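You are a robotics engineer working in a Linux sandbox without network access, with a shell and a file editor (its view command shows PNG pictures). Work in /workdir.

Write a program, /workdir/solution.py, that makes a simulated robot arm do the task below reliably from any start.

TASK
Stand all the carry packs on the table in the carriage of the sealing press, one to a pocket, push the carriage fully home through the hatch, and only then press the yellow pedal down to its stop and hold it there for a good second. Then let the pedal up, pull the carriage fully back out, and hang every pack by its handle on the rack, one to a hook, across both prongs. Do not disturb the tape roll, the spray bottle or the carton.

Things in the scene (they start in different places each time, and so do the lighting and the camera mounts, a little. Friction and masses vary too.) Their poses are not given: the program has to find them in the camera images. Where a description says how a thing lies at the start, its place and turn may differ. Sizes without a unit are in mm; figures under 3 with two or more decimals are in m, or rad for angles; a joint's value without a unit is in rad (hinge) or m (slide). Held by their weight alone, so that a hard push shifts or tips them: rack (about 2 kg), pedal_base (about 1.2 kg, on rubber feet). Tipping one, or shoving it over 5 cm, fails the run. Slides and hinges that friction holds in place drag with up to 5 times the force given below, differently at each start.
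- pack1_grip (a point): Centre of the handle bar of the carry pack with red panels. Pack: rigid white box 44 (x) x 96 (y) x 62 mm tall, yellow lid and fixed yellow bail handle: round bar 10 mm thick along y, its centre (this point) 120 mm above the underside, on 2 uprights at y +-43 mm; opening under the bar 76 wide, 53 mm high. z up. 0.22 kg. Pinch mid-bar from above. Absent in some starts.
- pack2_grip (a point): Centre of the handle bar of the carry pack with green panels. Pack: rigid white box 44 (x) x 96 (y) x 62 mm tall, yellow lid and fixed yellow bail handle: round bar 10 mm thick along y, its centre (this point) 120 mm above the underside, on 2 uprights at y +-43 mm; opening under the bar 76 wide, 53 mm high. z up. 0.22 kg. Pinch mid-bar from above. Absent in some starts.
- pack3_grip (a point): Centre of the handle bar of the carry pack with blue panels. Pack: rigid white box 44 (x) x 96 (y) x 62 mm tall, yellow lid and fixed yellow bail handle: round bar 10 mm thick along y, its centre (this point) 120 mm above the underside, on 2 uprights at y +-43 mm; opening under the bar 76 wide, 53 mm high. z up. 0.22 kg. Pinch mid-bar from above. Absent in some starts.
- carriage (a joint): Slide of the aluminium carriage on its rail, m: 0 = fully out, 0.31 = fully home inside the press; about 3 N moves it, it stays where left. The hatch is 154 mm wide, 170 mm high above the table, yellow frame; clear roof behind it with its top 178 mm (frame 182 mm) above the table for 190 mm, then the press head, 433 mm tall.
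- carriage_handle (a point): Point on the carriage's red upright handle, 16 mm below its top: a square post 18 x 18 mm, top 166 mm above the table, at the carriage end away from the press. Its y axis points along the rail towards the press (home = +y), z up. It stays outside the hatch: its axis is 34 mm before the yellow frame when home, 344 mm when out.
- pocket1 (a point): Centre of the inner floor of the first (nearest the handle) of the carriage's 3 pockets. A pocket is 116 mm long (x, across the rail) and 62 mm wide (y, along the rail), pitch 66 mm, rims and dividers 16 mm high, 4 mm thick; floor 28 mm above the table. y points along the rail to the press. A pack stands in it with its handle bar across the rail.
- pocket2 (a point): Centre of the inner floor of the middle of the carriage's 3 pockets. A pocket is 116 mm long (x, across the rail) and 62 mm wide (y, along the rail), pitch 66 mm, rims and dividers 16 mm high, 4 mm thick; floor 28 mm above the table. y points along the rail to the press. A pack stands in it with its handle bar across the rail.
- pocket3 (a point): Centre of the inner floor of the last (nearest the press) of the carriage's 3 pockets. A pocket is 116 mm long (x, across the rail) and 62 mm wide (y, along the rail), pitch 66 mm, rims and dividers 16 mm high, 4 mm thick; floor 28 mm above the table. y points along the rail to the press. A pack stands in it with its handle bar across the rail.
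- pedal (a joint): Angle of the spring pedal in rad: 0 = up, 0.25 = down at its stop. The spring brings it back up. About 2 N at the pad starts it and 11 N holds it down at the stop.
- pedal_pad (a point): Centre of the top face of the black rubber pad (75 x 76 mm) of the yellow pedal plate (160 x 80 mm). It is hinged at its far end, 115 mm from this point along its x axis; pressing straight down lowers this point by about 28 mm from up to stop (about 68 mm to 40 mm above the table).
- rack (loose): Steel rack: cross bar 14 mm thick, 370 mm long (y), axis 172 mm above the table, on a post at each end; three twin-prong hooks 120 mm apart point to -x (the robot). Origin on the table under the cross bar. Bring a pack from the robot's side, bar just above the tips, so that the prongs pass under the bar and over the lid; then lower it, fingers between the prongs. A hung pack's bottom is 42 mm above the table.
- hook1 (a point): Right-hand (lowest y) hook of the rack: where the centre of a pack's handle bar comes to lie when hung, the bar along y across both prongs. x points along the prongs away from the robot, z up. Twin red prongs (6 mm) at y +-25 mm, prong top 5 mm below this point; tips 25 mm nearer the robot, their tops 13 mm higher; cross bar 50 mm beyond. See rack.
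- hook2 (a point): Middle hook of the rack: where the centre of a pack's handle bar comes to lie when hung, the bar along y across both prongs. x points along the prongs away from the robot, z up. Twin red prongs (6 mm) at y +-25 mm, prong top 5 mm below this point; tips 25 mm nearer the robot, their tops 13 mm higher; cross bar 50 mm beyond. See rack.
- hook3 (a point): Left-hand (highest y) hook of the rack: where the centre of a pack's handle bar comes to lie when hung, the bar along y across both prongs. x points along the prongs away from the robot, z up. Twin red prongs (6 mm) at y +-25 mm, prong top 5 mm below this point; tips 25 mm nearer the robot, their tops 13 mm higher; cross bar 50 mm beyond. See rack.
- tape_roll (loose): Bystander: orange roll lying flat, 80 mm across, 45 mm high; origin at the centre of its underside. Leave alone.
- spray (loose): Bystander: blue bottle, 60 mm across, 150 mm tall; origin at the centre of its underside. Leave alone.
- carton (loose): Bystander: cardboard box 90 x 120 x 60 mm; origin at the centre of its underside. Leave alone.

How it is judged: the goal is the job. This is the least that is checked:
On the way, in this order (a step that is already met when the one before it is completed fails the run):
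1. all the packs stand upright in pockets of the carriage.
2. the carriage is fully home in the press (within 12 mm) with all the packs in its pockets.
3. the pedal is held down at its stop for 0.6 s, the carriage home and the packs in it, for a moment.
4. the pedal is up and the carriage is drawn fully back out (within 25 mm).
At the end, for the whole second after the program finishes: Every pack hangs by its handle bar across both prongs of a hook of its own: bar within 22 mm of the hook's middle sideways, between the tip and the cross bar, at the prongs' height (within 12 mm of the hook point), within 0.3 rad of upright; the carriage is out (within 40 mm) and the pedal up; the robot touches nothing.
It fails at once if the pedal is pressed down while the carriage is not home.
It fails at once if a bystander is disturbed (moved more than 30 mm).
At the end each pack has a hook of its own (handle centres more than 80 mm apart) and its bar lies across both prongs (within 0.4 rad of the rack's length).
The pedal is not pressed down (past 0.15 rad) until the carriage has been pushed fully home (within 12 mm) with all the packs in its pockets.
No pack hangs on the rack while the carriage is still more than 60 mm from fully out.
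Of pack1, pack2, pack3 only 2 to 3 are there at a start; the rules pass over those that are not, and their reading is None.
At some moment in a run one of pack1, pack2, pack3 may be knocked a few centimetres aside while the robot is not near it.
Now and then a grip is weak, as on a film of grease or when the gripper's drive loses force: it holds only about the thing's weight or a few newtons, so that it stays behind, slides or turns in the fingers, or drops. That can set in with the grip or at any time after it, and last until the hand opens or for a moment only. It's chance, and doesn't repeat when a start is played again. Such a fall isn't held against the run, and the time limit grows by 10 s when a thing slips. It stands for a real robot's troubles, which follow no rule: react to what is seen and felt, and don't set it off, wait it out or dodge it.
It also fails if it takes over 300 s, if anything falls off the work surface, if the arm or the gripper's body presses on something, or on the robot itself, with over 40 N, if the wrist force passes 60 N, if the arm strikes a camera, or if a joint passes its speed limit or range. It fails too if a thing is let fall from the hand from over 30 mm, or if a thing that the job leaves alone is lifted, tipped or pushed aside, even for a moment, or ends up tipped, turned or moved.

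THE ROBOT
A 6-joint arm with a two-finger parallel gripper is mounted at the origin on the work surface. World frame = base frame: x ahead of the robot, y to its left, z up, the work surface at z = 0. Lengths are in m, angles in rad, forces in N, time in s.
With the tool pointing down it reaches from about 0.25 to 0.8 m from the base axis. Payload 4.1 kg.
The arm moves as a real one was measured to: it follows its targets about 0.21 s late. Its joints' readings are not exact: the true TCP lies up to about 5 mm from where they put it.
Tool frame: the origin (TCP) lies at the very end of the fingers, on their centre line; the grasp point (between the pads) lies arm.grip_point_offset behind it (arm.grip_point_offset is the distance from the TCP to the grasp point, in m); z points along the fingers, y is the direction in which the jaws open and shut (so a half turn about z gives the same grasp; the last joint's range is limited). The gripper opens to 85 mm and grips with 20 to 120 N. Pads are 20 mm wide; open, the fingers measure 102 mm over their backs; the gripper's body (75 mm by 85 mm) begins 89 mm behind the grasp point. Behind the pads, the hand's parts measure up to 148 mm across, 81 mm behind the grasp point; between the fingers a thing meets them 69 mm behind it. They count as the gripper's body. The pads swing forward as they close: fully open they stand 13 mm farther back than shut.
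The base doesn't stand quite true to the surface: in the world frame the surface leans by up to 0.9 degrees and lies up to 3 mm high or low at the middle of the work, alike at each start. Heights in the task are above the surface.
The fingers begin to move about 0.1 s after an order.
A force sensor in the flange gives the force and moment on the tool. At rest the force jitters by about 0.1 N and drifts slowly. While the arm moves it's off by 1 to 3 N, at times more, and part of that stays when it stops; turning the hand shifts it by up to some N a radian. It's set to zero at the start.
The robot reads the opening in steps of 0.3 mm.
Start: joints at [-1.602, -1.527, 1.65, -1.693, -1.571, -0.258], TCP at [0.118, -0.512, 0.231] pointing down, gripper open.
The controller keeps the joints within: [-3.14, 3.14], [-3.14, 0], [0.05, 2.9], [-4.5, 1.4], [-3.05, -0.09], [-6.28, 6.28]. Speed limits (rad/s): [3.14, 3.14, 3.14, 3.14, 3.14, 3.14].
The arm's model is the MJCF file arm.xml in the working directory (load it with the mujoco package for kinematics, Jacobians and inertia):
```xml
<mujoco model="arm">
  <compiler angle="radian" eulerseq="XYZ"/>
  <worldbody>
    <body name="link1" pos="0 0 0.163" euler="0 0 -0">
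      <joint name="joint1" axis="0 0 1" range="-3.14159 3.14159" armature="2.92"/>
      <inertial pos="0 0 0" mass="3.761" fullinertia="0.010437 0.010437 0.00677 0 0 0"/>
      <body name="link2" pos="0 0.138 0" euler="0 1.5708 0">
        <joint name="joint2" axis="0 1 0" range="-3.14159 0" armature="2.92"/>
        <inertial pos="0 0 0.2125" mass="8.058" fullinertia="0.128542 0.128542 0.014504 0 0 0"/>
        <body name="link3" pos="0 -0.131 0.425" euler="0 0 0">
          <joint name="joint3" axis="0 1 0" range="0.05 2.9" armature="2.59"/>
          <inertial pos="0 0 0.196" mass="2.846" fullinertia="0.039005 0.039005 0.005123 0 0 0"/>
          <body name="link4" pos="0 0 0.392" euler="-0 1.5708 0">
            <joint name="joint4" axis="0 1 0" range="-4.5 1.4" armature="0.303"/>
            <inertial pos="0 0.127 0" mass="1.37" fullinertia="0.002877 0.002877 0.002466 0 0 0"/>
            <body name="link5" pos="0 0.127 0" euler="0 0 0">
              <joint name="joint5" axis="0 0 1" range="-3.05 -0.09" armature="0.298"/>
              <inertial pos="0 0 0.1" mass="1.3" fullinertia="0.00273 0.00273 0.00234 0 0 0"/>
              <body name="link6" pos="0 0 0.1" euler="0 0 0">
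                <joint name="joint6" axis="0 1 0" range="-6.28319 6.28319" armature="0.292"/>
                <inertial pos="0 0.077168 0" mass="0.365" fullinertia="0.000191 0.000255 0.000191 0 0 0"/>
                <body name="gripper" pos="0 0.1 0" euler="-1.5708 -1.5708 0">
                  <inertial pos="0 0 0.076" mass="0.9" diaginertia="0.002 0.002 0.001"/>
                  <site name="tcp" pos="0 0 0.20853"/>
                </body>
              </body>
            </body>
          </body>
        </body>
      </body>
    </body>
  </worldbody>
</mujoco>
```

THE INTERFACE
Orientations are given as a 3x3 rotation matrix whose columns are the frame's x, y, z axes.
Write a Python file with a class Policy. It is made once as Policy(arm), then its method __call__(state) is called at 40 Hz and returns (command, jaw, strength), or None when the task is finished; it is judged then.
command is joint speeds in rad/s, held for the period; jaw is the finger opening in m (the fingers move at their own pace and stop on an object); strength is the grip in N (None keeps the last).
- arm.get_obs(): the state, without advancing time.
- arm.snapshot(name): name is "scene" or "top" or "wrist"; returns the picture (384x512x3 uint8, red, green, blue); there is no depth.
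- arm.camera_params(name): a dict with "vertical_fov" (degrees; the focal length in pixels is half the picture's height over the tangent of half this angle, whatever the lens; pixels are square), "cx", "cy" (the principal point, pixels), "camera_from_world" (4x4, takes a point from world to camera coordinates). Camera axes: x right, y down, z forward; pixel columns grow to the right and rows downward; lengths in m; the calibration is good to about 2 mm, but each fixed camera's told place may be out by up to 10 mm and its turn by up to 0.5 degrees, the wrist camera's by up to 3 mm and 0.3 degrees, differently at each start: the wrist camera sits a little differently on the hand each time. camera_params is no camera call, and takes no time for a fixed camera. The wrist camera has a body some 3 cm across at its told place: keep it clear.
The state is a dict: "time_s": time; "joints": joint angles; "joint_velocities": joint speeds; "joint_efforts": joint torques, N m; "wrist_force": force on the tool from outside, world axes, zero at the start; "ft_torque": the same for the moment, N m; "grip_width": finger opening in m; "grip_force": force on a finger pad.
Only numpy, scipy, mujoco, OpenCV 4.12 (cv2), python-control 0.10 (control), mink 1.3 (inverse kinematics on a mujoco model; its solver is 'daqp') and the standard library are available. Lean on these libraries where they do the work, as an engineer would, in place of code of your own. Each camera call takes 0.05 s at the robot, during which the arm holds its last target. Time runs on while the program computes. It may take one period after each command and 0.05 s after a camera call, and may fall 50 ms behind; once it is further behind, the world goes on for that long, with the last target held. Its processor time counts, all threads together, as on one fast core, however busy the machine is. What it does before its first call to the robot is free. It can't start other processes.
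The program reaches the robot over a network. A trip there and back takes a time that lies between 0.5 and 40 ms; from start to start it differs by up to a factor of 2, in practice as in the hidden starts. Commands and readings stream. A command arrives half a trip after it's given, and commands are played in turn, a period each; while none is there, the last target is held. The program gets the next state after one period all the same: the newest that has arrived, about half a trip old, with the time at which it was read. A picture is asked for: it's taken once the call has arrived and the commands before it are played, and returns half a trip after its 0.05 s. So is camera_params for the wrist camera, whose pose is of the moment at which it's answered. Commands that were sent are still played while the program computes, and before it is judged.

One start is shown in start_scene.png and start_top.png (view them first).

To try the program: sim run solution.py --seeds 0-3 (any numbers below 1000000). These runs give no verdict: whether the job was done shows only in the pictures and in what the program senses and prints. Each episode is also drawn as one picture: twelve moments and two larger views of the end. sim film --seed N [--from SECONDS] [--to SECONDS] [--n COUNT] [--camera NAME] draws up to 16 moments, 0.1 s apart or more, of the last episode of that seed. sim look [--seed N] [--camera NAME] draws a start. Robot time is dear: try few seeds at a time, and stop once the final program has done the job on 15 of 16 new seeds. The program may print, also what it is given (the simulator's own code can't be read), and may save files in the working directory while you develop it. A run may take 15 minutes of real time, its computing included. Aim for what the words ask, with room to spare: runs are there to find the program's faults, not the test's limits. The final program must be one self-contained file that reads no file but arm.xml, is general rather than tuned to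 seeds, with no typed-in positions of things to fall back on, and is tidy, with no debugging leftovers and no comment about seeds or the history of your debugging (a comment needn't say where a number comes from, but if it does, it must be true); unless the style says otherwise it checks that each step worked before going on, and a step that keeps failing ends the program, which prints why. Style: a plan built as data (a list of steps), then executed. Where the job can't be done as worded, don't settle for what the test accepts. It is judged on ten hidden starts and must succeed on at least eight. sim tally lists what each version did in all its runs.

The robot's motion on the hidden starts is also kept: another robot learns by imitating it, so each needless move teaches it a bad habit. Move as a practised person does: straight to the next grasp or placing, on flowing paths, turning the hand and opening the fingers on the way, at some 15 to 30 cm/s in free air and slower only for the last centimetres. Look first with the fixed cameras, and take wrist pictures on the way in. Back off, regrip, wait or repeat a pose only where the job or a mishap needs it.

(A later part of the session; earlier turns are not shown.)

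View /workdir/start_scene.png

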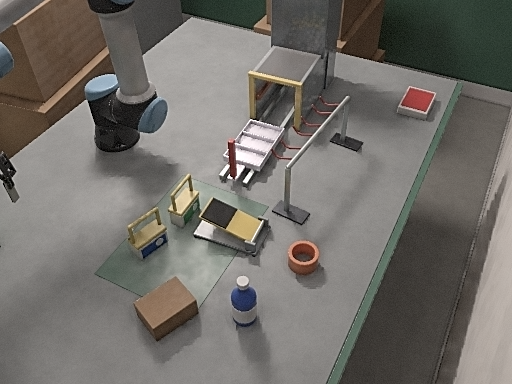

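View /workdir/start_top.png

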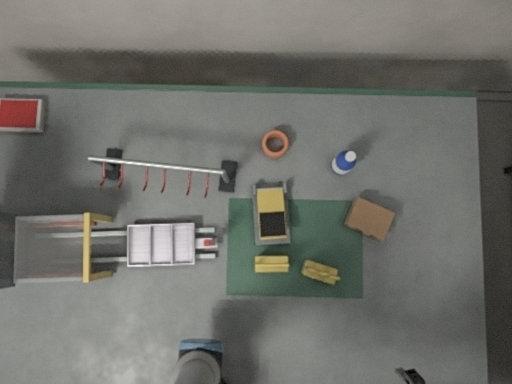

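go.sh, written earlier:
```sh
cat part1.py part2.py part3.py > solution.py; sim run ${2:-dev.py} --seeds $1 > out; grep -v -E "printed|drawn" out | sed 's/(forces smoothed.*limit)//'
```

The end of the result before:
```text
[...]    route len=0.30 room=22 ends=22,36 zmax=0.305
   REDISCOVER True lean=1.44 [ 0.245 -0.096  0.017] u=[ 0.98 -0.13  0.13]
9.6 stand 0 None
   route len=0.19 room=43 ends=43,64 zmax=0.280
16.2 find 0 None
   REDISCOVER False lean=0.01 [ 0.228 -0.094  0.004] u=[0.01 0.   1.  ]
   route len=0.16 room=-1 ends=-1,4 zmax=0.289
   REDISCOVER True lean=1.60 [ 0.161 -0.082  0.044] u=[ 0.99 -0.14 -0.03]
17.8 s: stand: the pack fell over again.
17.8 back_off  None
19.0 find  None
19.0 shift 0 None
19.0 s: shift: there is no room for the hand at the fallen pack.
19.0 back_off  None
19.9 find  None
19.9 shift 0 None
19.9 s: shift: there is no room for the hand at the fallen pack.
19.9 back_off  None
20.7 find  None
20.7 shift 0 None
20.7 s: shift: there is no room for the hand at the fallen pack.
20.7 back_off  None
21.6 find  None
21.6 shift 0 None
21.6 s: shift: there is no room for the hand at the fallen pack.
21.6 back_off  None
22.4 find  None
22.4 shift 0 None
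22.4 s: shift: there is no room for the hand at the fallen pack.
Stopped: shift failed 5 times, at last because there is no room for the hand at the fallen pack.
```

```bash
cd /workdir && cat part1.py
```

```bash
cd /workdir && cat part2.py
```

```bash
cd /workdir && cat part3.py; cat go.sh dev.py tip.py drop.py rd.py
```

```text
"""Load the carry packs into the sealing press, seal them, and hang them on the rack.

The fixed cameras find everything first; wrist pictures taken on the way in refine each target.
make_plan() turns what is known of the scene into a list of steps, which Policy executes and
checks one by one. After a mishap the scene is looked at again and the rest is planned anew.
"""
import copy
import itertools
from collections import Counter, deque, namedtuple

import cv2
import mujoco
import numpy as np
from scipy.interpolate import CubicHermiteSpline
from scipy.ndimage import gaussian_filter1d
from scipy.spatial.transform import Rotation

PERIOD = 0.025
UP = np.array([0.0, 0.0, 1.0])


class Mishap(Exception):
    """A step did not work; the message says why."""


# ---------------------------------------------------------------- geometry

def pose(position=(0, 0, 0), rotvec=(0, 0, 0)):
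    T = np.eye(4)
    T[:3, :3] = Rotation.from_rotvec(rotvec).as_matrix()
    T[:3, 3] = position
    return T


def apply(T, points):
    return np.asarray(points, float) @ T[:3, :3].T + T[:3, 3]


def inverse(T):
    return np.linalg.inv(T)


def twisted(T, twist):
    """T shifted by twist[:3] and turned about its own origin by twist[3:], in world axes."""
    moved = pose(T[:3, 3] + twist[:3], twist[3:])
    moved[:3, :3] = moved[:3, :3] @ T[:3, :3]
    return moved


def twist_between(A, B):
    return np.r_[B[:3, 3] - A[:3, 3], Rotation.from_matrix(B[:3, :3] @ A[:3, :3].T).as_rotvec()]


def lean(T):
    return np.arccos(np.clip(T[2, 2], -1, 1))


# The surface's lean and height in the robot's frame, which are the same at each start,
# measured by touching it with the fingertips.
TABLE = pose((0, 0, 0.0068), (-0.0016, 0.011, 0))


def on_table(x, y, yaw):
    return TABLE @ pose((x, y, 0), (0, 0, yaw))


def height(point):
    return apply(inverse(TABLE), point)[..., 2]


# ---------------------------------------------------------------- the things, in their own frames

Part = namedtuple("Part", "colour points radius")


def box(colour, xs, ys, zs):
    return Part(colour, np.array(list(itertools.product(xs, ys, zs)), float), 0.0)


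def rod(colour, a, b, radius):
    return Part(colour, np.array([a, b], float), radius)


def both(half):
    return -half, half


BAR = np.array([0, 0, 0.120])
PACK = [box("yellow", both(0.023), both(0.049), (0.053, 0.0625)),
        rod("yellow", (0, -0.043, 0.120), (0, 0.043, 0.120), 0.005),
        *(rod("yellow", (0, y, 0.062), (0, y, 0.120), 0.005) for y in both(0.043)),
        box(None, both(0.022), both(0.048), (0, 0.053))]

# The press has its origin under the carriage's handle when the carriage is out; +y leads home.
STROKE, HATCH = 0.310, 0.344
POST_GRIP = np.array([0, 0, 0.138])
POCKETS = [pose((0, y, 0.028), (0, 0, np.pi / 2)) for y in (0.090, 0.156, 0.222)]
POST = [box("red", both(0.0055), both(0.0055), (0.033, 0.163))._replace(radius=0.003)]
RIMS = [*(box("bright", x + np.array(both(0.002)), (0.055, 0.257), (0.043, 0.044)) for x in both(0.060)),
        *(box("bright", both(0.062), y + np.array(both(0.002)), (0.043, 0.044)) for y in (0.057, 0.123, 0.189, 0.255))]
CARRIAGE = POST + RIMS
FRAME = [box("amber", both(0.095), (0.344, 0.359), (0.170, 0.182)),
         box("amber", (-0.095, -0.078), (0.344, 0.359), (0, 0.182)),
         box("amber", (0.078, 0.095), (0.344, 0.359), (0, 0.182))]

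# The rack has its origin on the table under the middle hook's point.
HOOKS = [pose((0, y, 0.042)) for y in (-0.120, 0, 0.120)]
PRONGS = [hook[1, 3] + y for hook in HOOKS for y in both(0.025)]
PRONG_BENDS = (-0.025, 0.172), (-0.010, 0.155), (0.008, 0.155), (0.041, 0.169)
RACK = [rod("red", (x0, y, z0), (x1, y, z1), 0.003)
        for y in PRONGS for (x0, z0), (x1, z1) in itertools.pairwise(PRONG_BENDS)]

# The pedal has its origin on the table under the centre of the raised pad.
PAD_UP, PAD_DOWN = np.array([0, 0, 0.068]), np.array([-0.008, 0, 0.040])
PEDAL = [part._replace(points=apply(pose(PAD_UP, (0, 0.26, 0)), part.points))
         for part in (box("dark", both(0.0375), both(0.038), (-0.002, 0)),
                      box("amber", (0.040, 0.112), both(0.040), (-0.008, -0.003)))]
PLATE = [box(None, (-0.05, 0.12), both(0.045), (0.04, 0.075))]

# The heights of a pack's underside on the table, in a pocket and on a hook.
RESTS = 0.0, POCKETS[0][2, 3], HOOKS[0][2, 3]

CARTON = [box("brown", both(0.045), both(0.060), (0, 0.060))]
SPRAY = [rod("blue", (0, 0, 0.090), (0, 0, 0.100), 0.026)]

# Boxes to keep clear of: x, y and z ranges.
SOLIDS = {
    "robot": [(both(0.15), both(0.15), (0, 0.5))],
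    "pack": [(both(0.023), both(0.049), (0, 0.063)), (both(0.005), both(0.048), (0.063, 0.125))],
    "carriage": [(both(0.009), both(0.009), (0, 0.166)), (both(0.062), (-0.02, 0.257), (0, 0.044))],
    "press": [(both(0.095), (0.344, 0.359), (0, 0.182)), (both(0.091), (0.359, 0.55), (0, 0.178)),
              (both(0.12), (0.54, 0.80), (0, 0.433))],
    "rack": [((0.043, 0.057), both(0.192), (0.165, 0.179)),
             *(((-0.028, 0.05), y + np.array(both(0.003)), (0.152, 0.175)) for y in PRONGS),
             *(((0.040, 0.060), y + np.array(both(0.010)), (0, 0.179)) for y in both(0.185))],
    "pedal": [((-0.05, 0.14), both(0.055), (0, 0.080))],
    "carton": [(both(0.050), both(0.065), (0, 0.062))],
    "spray": [(both(0.045), both(0.045), (0, 0.160))],
}

# How far (m, rad) a fit may move a pose in x, y, z and about them.
FIXED = np.full(6, 1e-6)
STANDING = np.array([0.05, 0.05, 1e-6, 1e-6, 1e-6, 0.3])
LOOSE = np.array([0.02, 0.02, 0.02, 0.2, 0.2, 0.2])
FIXED_CAMERA = np.array([0.006] * 3 + [0.005] * 3)


class Body:
    def __init__(self, shape, T, freedom=STANDING):
        self.shape, self.pose, self.prior, self.freedom = shape, T, T, freedom


# ---------------------------------------------------------------- vision

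RING = np.array([(np.cos(a), np.sin(a), 0) for a in np.arange(12) * np.pi / 6])

# The levels between which a colour measure goes from "not that colour" to "that colour".
LEVELS = {"yellow": (0.05, 0.16), "amber": (0.04, 0.12), "red": (0.025, 0.105), "brown": (0.08, 0.16),
          "blue": (0.10, 0.25), "dark": (-2.32, -2.24)}


def fill(mask, pixels, value=1):
    cv2.fillConvexPoly(mask, np.round(pixels * 8).astype(np.int32), value, shift=3)


class View:
    """A picture with its camera, against which shapes are matched by their coloured outlines."""

    def __init__(self, image, params, camera, freedom=FIXED):
        self.focal = image.shape[0] / 2 / np.tan(np.radians(params["vertical_fov"]) / 2)
        self.centre = np.array([params["cx"], params["cy"]]) - 0.5
        self.pose, self.prior, self.freedom = camera, camera, freedom
        self.blind = np.zeros(image.shape[:2], np.uint8)
        sample = image[::8, ::8].reshape(-1, 3).astype(np.float32) + 1
        grey = sample[np.ptp(sample, axis=1) < 0.2 * sample.max(axis=1)]
        tint = np.median(grey / grey.mean(axis=1, keepdims=True), axis=0) if len(grey) > 100 else np.ones(3)
        self.rgb = [c.astype(np.float32) / np.float32(t) for c, t in zip(cv2.split(image), tint)]
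        self.measures = {}

    def measure(self, colour):
        if colour not in self.measures:
            r, g, b = self.rgb
            light = cv2.blur(cv2.dilate(r, np.ones((5, 5))), (15, 15)) + 40
            self.measures[colour] = {
                "yellow": lambda: (np.minimum(r, g) - b - 0.35 * abs(r - g)) / light,
                "amber": lambda: (np.minimum(r, g) - b) / light,
                "red": lambda: (r - np.maximum(g, b) - 0.7 * abs(g - b)) / light,
                "brown": lambda: (2 * np.minimum(r - g, g - b) - 2 * np.maximum(r - 1.6 * g, 0)
                                  - np.maximum(2 * g - r - b, 0)) / (r + 40),
                "blue": lambda: (b - np.maximum(r, g)) / (b + 40),
                "bright": lambda: 0.5 * np.log(g + 30),
                "dark": lambda: -0.5 * np.log(np.maximum(r, g) + 30)}[colour]()
        return self.measures[colour]

    def likeness(self, colour):
        low, high = LEVELS[colour]
        return np.clip((self.measure(colour) - low) / (high - low), 0, 1)

    def local(self, points):
        return (points - self.pose[:3, 3]) @ self.pose[:3, :3]

    def project(self, points):
        c = self.local(points)
        return c[..., :2] / np.maximum(c[..., 2:], 0.02) * self.focal + self.centre

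    def unproject(self, pixel, z):
        ray = self.pose[:3, :3] @ np.r_[(pixel - self.centre) / self.focal, 1]
        return self.pose[:3, 3] + ray * (z - self.pose[2, 3]) / ray[2]

    def hull(self, part, T):
        """The corners of a part's outline, in the world and in the picture."""
        points = apply(T, part.points)
        if part.radius:
            points = (points[:, None] + part.radius * RING @ self.pose[:3, :3].T).reshape(-1, 3)
        pixels = self.project(points)
        order = cv2.convexHull(pixels.astype(np.float32), returnPoints=False)[:, 0]
        return points[order], pixels[order]

    def covered_by(self, bodies):
        mask = self.blind.copy()
        for body in bodies:
            for part in body.shape:
                fill(mask, self.hull(part, body.pose)[1])
        return mask

    def outline(self, body, hidden):
        """For each colour, points along the body's visible outline: world, pixel, outward normal."""
        hulls = [(part.colour, *self.hull(part, body.pose)) for part in body.shape if part.colour]
        eye = apply(inverse(body.pose), self.pose[:3, 3])
        for part in body.shape:
            if not part.colour and eye[2] < part.points[:, 2].max():
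                hidden = hidden.copy()
                fill(hidden, self.hull(part, body.pose)[1])
        covers = {colour: hidden.copy() for colour, _, _ in hulls}
        for colour, _, pixels in hulls:
            fill(covers[colour], pixels)
        samples = {colour: [] for colour in covers}
        for colour, points, pixels in hulls:
            sides = np.roll(pixels, -1, 0) - pixels
            lengths = np.hypot(*sides.T)
            ends = np.cumsum(lengths)
            along = np.arange(1.5, ends[-1], max(3, ends[-1] / 200))
            k = np.searchsorted(ends, along)
            rest = ((ends[k] - along) / lengths[k])[:, None]
            world = points[k] * rest + np.roll(points, -1, 0)[k] * (1 - rest)
            at, normal = self.project(world), sides[k, ::-1] * (1, -1) / lengths[k, None]
            inside = np.all((at > 4) & (at < np.array(hidden.shape[::-1]) - 5), axis=1)
            rows = np.c_[world, at, normal][inside]
            i, j = np.round(rows[:, 3:5] + 2 * rows[:, 5:]).astype(int).T
            samples[colour].append(rows[covers[colour][j, i] == 0])
        return {colour: np.vstack(rows) for colour, rows in samples.items()}

    def edges(self, body, hidden, reach):
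        """Outline points, their normals, the distance (pixels) to the edge seen there, and its weight."""
        found = [np.zeros((0, 7))]
        steps = np.arange(-reach - 1.5, reach + 1.6, 0.5)
        offsets = steps[2:-2]
        for colour, rows in self.outline(body, hidden).items():
            if not len(rows):
                continue
            grid = (rows[:, None, 3:5] + steps[:, None] * rows[:, None, 5:]).astype(np.float32)
            profile = cv2.remap(self.measure(colour), grid, None, cv2.INTER_LINEAR,
                                borderMode=cv2.BORDER_REPLICATE)
            fall = profile[:, :-4] - profile[:, 4:]
            k = 1 + np.argmax((fall * (1 - 0.5 * (offsets / (reach + 1)) ** 2))[:, 1:-1], axis=1)
            a, b, c = (fall[np.arange(len(k)), k + d] for d in (-1, 0, 1))
            offset = offsets[k] + np.clip(0.25 * (c - a) / np.maximum(2 * b - a - c, 1e-6), -0.5, 0.5)
            found.append(np.c_[rows[:, :3], rows[:, 5:], offset, np.clip(b / 0.1 - 0.25, 0, 1)])
        found = np.vstack(found)
        return found[:, :3], found[:, 3:5], found[:, 5], found[:, 6]

    def agreement(self, body, others=()):
        """The share of the body's visible outline that lies on an edge; 0 if too little is visible."""
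        _, _, offset, weight = self.edges(body, self.covered_by(others), 5)
        return np.sum((abs(offset) < 2.0) & (weight > 0.1)) / max(len(offset), 25)

    def align(self, body, radius, others=()):
        """The body's pose, shifted on the table by up to radius (m) to where its outline meets most edges."""
        steps = np.arange(-radius, radius + 1e-6, 0.0015)
        shifts = np.array(list(itertools.product(steps, steps))) @ TABLE[:3, :2].T
        score = np.zeros(len(shifts))
        for colour, rows in self.outline(body, self.covered_by(others)).items():
            if len(rows):
                at = self.project(rows[::2, :3] + shifts[:, None])
                inner, outer = (cv2.remap(self.measure(colour), (at + d * rows[::2, 5:]).astype(np.float32), None,
                                          cv2.INTER_LINEAR, borderMode=cv2.BORDER_REPLICATE) for d in both(1.5))
                score += np.clip(inner - outer, -0.05, 0.12).sum(axis=1)
        return pose(shifts[np.argmax(score)]) @ body.pose

    def visible(self, body, others=()):
        """The share of the body's outline that is in the picture and hidden neither by the hand nor by others."""
        centred = copy.copy(self)
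        centred.centre = 2 * self.centre - self.project(apply(body.pose, body.shape[0].points).mean(axis=0))
        seen, whole = (sum(map(len, view.outline(body, hidden).values())) for view, hidden in
                       ((self, self.covered_by(others)), (centred, np.zeros_like(self.blind))))
        return seen / max(whole, 1)

    def shows(self, body, others=()):
        """Whether enough of the body's outline is visible for a fit."""
        return sum(map(len, self.outline(body, self.covered_by(others)).values())) > 50

    def search(self, shape, guess, turns, radius, others=(), cell=1):
        """Slide the shape, turned about the vertical, over the picture within radius (m) of the guess.

        Returns the best score (1 is a perfect match) and its pose.
        """
        parts = [part for part in shape if part.colour in LEVELS]
        hidden = self.covered_by(others) > 0
        maps = {colour: cv2.resize(np.where(hidden, np.float32(0.4), self.likeness(colour)), None,
                                   fx=1 / cell, fy=1 / cell, interpolation=cv2.INTER_AREA)
                for colour in {part.colour for part in parts}}
        middle = np.vstack([part.points for part in parts]).mean(axis=0)
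        scale = self.focal / max(self.local(apply(guess, middle))[2], 0.1)
        reach = int(radius * scale / cell) + 1
        distance = np.hypot(*np.mgrid[-reach:reach + 1, -reach:reach + 1]) / reach
        size = np.array(hidden.shape[::-1])
        best = -np.inf, guess
        for turn in turns:
            T = twisted(guess, np.r_[0, 0, 0, turn * TABLE[:3, 2]])
            hulls = [(np.clip(self.hull(part, T)[1], -150, size + 150) + 0.5) / cell - 0.5 for part in parts]
            low = np.floor(np.vstack(hulls).min(axis=0)).astype(int) - 4
            span = np.ceil(np.vstack(hulls).max(axis=0)).astype(int) + 5 - low
            score = 0
            for colour, likeness in maps.items():
                inner = np.zeros(span[::-1], np.uint8)
                for part, pixels in zip(parts, hulls):
                    if part.colour == colour:
                        fill(inner, pixels - low)
                rim = cv2.dilate(inner, np.ones((7, 7), np.uint8)) - inner
                kernel = (inner / max(inner.sum(), 1) - rim / max(rim.sum(), 1)).astype(np.float32)
                window = cv2.warpAffine(likeness, np.c_[np.eye(2), reach - low],
                                        tuple(int(n) for n in span + 2 * reach),
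                                        flags=cv2.INTER_NEAREST, borderValue=0.4)
                score = score + cv2.matchTemplate(window, kernel, cv2.TM_CCORR) / len(maps)
            _, top, _, at = cv2.minMaxLoc(score - 0.04 * distance)
            if top > best[0]:
                centre = apply(T, middle)
                seen = self.unproject(self.project(centre) + (np.array(at) - reach) * cell, centre[2])
                shift = seen - centre
                shift[2] -= height(seen) - height(centre)
                best = top, twisted(T, np.r_[shift, 0, 0, 0])
        return best


def adjust(bodies, views, others=(), reaches=(6, 4, 3, 2, 2)):
    """Fit the poses of bodies and cameras, each within its freedom, to the edges in the pictures."""
    items = [*bodies, *views]
    stiffness = np.concatenate([item.freedom for item in items]) ** -2.0
    hidden = {(i, j): view.covered_by([b for b in (*bodies, *others) if b is not body])
              for i, body in enumerate(bodies) for j, view in enumerate(views, len(bodies))}
    for reach in reaches:
        H = np.diag(stiffness)
        g = stiffness * np.concatenate([twist_between(item.pose, item.prior) for item in items])
        for (i, j), mask in hidden.items():
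            body, view = items[i], items[j]
            points, normals, offset, weight = view.edges(body, mask, reach)
            c = view.local(points)
            gain = np.c_[normals, -np.sum(normals * c[:, :2], axis=1) / c[:, 2]] * view.focal / c[:, 2:]
            gain = gain @ view.pose[:3, :3].T
            J = np.c_[gain, np.cross(points - body.pose[:3, 3], gain),
                      -gain, -np.cross(points - view.pose[:3, 3], gain)]
            weight = 0.25 * weight / (1 + (2.5 * offset / reach) ** 2)
            k = np.r_[6 * i:6 * i + 6, 6 * j:6 * j + 6]
            H[np.ix_(k, k)] += J.T @ (J * weight[:, None])
            g[k] += J.T @ (weight * offset)
        for item, twist in zip(items, np.linalg.solve(H, g).reshape(-1, 6)):
            item.pose = twisted(item.pose, twist)


def locate(view, shape, guess, others=(), radius=0.02, turns=(0,), freedom=STANDING):
    """Find a shape near a guessed pose in a wrist picture. Returns the pose and its agreement."""
    body = Body(shape, view.search(shape, guess, turns, radius, others, cell=2)[1], freedom)
    adjust([body], [view], others, reaches=(10, 6, 4, 3, 2))
    return body.pose, view.agreement(body, others)


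def refine(view, shape, guess, others=(), radius=0.018):
    """Like locate, for a fixture whose turn is known well and whose place is known roughly."""
    body = Body(shape, guess, np.array([0.02, 0.02, 1e-6, 1e-6, 1e-6, 0.005]))
    body.pose = view.align(body, radius, others)
    adjust([body], [view], others, reaches=(4, 3, 2, 2))
    return body.pose, view.agreement(body, others)


def detect(top, name, shape, turns, others=(), least=0.25, needed=True):
    """Find a shape anywhere on the table in the top picture."""
    below = top.unproject(top.centre, 0)
    _, T = top.search(shape, on_table(*below[:2], 0), turns, 0.65, others, cell=2)
    for step in (0.06, 0.02):
        score, T = top.search(shape, T, step * np.arange(-2, 3), 0.03, others)
    if score < least and needed:
        raise Mishap(f"the {name} was not found")
    return Body(shape, T) if score >= least else None


def levelled(T, z):
    """A pack's pose stood upright under its bar, its underside z above the table."""
    x, y, _ = apply(inverse(TABLE) @ T, BAR)
    return on_table(x, y, np.arctan2(-T[0, 1], T[1, 1])) @ pose((0, 0, z))


def at_rest(T):
    return any(np.allclose(T, levelled(T, z), atol=5e-4) for z in RESTS)


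def rail_between(carriage, frame):
    """The carriage's pose, turned to face the hatch, and how far it is slid in."""
    rail = apply(frame, (0, HATCH, 0)) - carriage[:3, 3]
    x, y, _ = apply(inverse(TABLE), carriage[:3, 3])
    return on_table(x, y, np.arctan2(-rail[0], rail[1])), HATCH - np.linalg.norm(rail)


class Scene:
    """What is known of the things on the table, and of the job's progress."""

    def __init__(self, top, side):
        self.pedal = detect(top, "pedal", PEDAL, np.arange(-0.9, 1, 0.15))
        self.rack = detect(top, "rack", RACK, np.arange(-0.48, 0.5, 0.06))
        self.carton = detect(top, "carton", CARTON, np.arange(12) * np.pi / 12, needed=False)
        self.spray = detect(top, "spray bottle", SPRAY, [0], least=0.1, needed=False)
        taken = [Body(PLATE, self.pedal.pose), *filter(None, [self.carton])]
        frame = detect(top, "hatch", FRAME, np.arange(-0.5, 0.55, 0.1), taken)
        self.packs = []
        while len(self.packs) < 3:
            pack = detect(top, "second pack", PACK, np.arange(-8, 8) * np.pi / 16, [*taken, frame, *self.packs],
                          least=0.48, needed=len(self.packs) < 2)
            if pack is None:
                break
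            self.packs.append(pack)
        carriage = Body(CARRIAGE, top.search(POST, frame.pose, [0], 0.07, [self.rack])[1])
        carriage.pose = carriage.prior = rail_between(carriage.pose, frame.pose)[0]

        # Correct the two fixed cameras until they agree on where everything is.
        bodies = [frame, carriage, self.pedal, self.rack, *self.packs]
        whole = [part._replace(points=apply(body.pose, part.points)) for body in bodies
                 for part in body.shape if part.colour in ("yellow", "amber", "red")]
        shift = side.search(whole, np.eye(4), [0], 0.04)[1][:3, 3]
        side.pose = twisted(side.pose, np.r_[-shift, 0, 0, 0])
        adjust(bodies, [top, side], reaches=(4, 3, 3, 2, 2, 2))
        self.cameras = {"top": top.pose, "scene": side.pose}
        self.anchored = False

        handle, slide = rail_between(carriage.pose, frame.pose)
        self.press = Body(FRAME, handle @ pose((0, -slide, 0)))
        self.slide = 0.0
        self.move_carriage(slide)
        self.sealed = False

    def anchor(self, shift):
        """Pass the first close look's correction of the press on to all that only the fixed cameras saw."""
        self.anchored = True
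        for body in filter(None, (self.rack, self.pedal, self.carton, self.spray)):
            body.pose = pose(shift) @ body.pose
        self.cameras = {name: pose(shift) @ T for name, T in self.cameras.items()}

    def move_carriage(self, slide):
        """Note the carriage's new place on its rail; the packs in it go along."""
        shift = np.r_[(slide - self.slide) * self.press.pose[:3, 1], 0, 0, 0]
        for pack in self.packs:
            if self.seated(pack, "pocket") is not None:
                pack.pose = twisted(pack.pose, shift)
        self.slide = slide
        self.press.shape = FRAME + [part._replace(points=part.points + (0, slide, 0)) for part in CARRIAGE]

    def stop_carriage(self, end):
        """Note that the carriage, where it is now, is at an end stop."""
        self.press.pose = self.carriage() @ pose((0, -end, 0))
        self.slide = end
        self.move_carriage(end)

    def carriage(self):
        return self.press.pose @ pose((0, self.slide, 0))

    def seat(self, kind, index):
        """The pose of a pack that stands in a pocket or hangs on a hook."""
        return self.carriage() @ POCKETS[index] if kind == "pocket" else self.rack.pose @ HOOKS[index]

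    def seated(self, pack, kind):
        """The index of the pocket or hook that a pack sits in properly, or None."""
        limits, most_lean = {"pocket": ((0.014, 0.015, 0.009), 0.12), "hook": ((0.035, 0.016, 0.012), 0.25)}[kind]
        for index in range(3):
            relative = inverse(self.seat(kind, index)) @ pack.pose
            if (np.all(abs(apply(relative, BAR) - BAR) < limits) and abs(relative[0, 1]) < 0.25
                    and lean(relative) < most_lean):
                return index
        return None

    def snap(self, T):
        """A pack's pose, set exactly level if it stands on the table or in a pocket, or hangs straight."""
        for z, kind in zip(RESTS, (None, "pocket", "hook")):
            rest = levelled(T, z)
            if (lean(T) < 0.07 and abs(height(T[:3, 3]) - z) < 0.009
                    and (kind is None or self.seated(Body(PACK, rest), kind) is not None)):
                return rest
        return T

    def rediscover(self, pack, view, side=None):
        """Find a lost pack in a wrist picture: upright, or with a side view too, however it lies."""
        others = [*self.others(pack), Body(FRAME, self.press.pose)]
        lies = [((0, 0, z), (0, 0, 0)) for z in RESTS]
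        if side:
            lies += [((-0.06 * np.sin(tilt), 0, z), (0, tilt, 0)) for z, tilt in
                     ((0.035, 0.3), (0.035, 0.65), (0.025, 1.1), (0.023, 1.57), (0.065, 1.57), (0.065, 1.9))]
            lies += [((0, 0.06 * np.sin(tilt), z), (tilt, 0, 0)) for z, tilt in ((0.035, 0.3), (0.049, 1.57))]
        best = 0, None
        for position, tilt in lies:
            span = np.pi if any(tilt) else np.pi / 2
            guess = view.search(PACK, levelled(pack.pose, 0) @ pose(position, tilt),
                                np.arange(-span, span, 0.2), 0.16, others, cell=3)[1]
            body = Body(PACK, locate(view, PACK, guess, others, 0.03, 0.1 * np.arange(-2, 3), LOOSE)[0], LOOSE)
            adjust([body], [view], others)
            agreement = view.agreement(body, others)
            score = agreement + (0.3 * side.agreement(body, others) if side else 0)
            if (agreement > (0.75 if side else 0.9) and score > best[0] and view.visible(body, others) > 0.5
                    and height(apply(body.pose, PACK[-1].points)).min() > -0.012):
                best = score, body.pose
        if best[1] is not None:
            pack.pose = self.snap(best[1])
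        return best[1] is not None

    def open_ground(self, pack):
        """The nearest place on the robot's side of the table with room all round for standing a pack up."""
        spots = np.array([(x, y, 0, 0) for x in np.arange(0.22, 0.5, 0.02) for y in np.arange(-0.5, 0.4, 0.02)
                          if 0.33 < np.hypot(x, y) < 0.62])
        space = upright_box(np.eye(4), (both(0.06), both(0.12), (0, 0.3)))
        room = gaps(spots, space[None], self.solids(pack)).min(axis=1)
        return spots[np.argmax(np.minimum(room, 0.03) - 0.02 * np.hypot(*(spots[:, :2] - pack.pose[:2, 3]).T)), :2]

    def guess_place(self, pack, views):
        """Put a lost pack at the largest patch of yellow in the fixed views that nothing else explains."""
        known = [Body(PLATE, self.pedal.pose), self.press, *self.others(pack), *filter(None, [self.carton])]
        largest = 0
        for view in views:
            free = cv2.dilate(view.covered_by(known), np.ones((7, 7), np.uint8)) == 0
            yellow = ((view.likeness("yellow") > 0.7) & free).astype(np.uint8)
            _, _, stats, centres = cv2.connectedComponentsWithStats(yellow)
            for area, centre in zip(stats[1:, cv2.CC_STAT_AREA], centres[1:]):
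                x, y, _ = view.unproject(centre, 0.05)
                if area > max(largest, 30) and x > 0.1 and 0.22 < np.hypot(x, y) < 0.76:
                    largest, pack.pose = area, on_table(x, y, 0)

    def others(self, *excepted):
        """The bodies that may hide, or be mistaken for, those excepted."""
        return [body for body in (*self.packs, self.pedal) if body not in excepted]

    def solids(self, excepted=None):
        things = [("press", self.press), ("rack", self.rack), ("pedal", self.pedal), ("carton", self.carton),
                  ("spray", self.spray), *(("pack", pack) for pack in self.packs)]
        placed = [(name, body.pose) for name, body in things if body and body is not excepted]
        placed += [("carriage", self.carriage()), ("robot", np.eye(4))]
        return np.array([upright_box(T, ranges) for name, T in placed for ranges in SOLIDS[name]])
```

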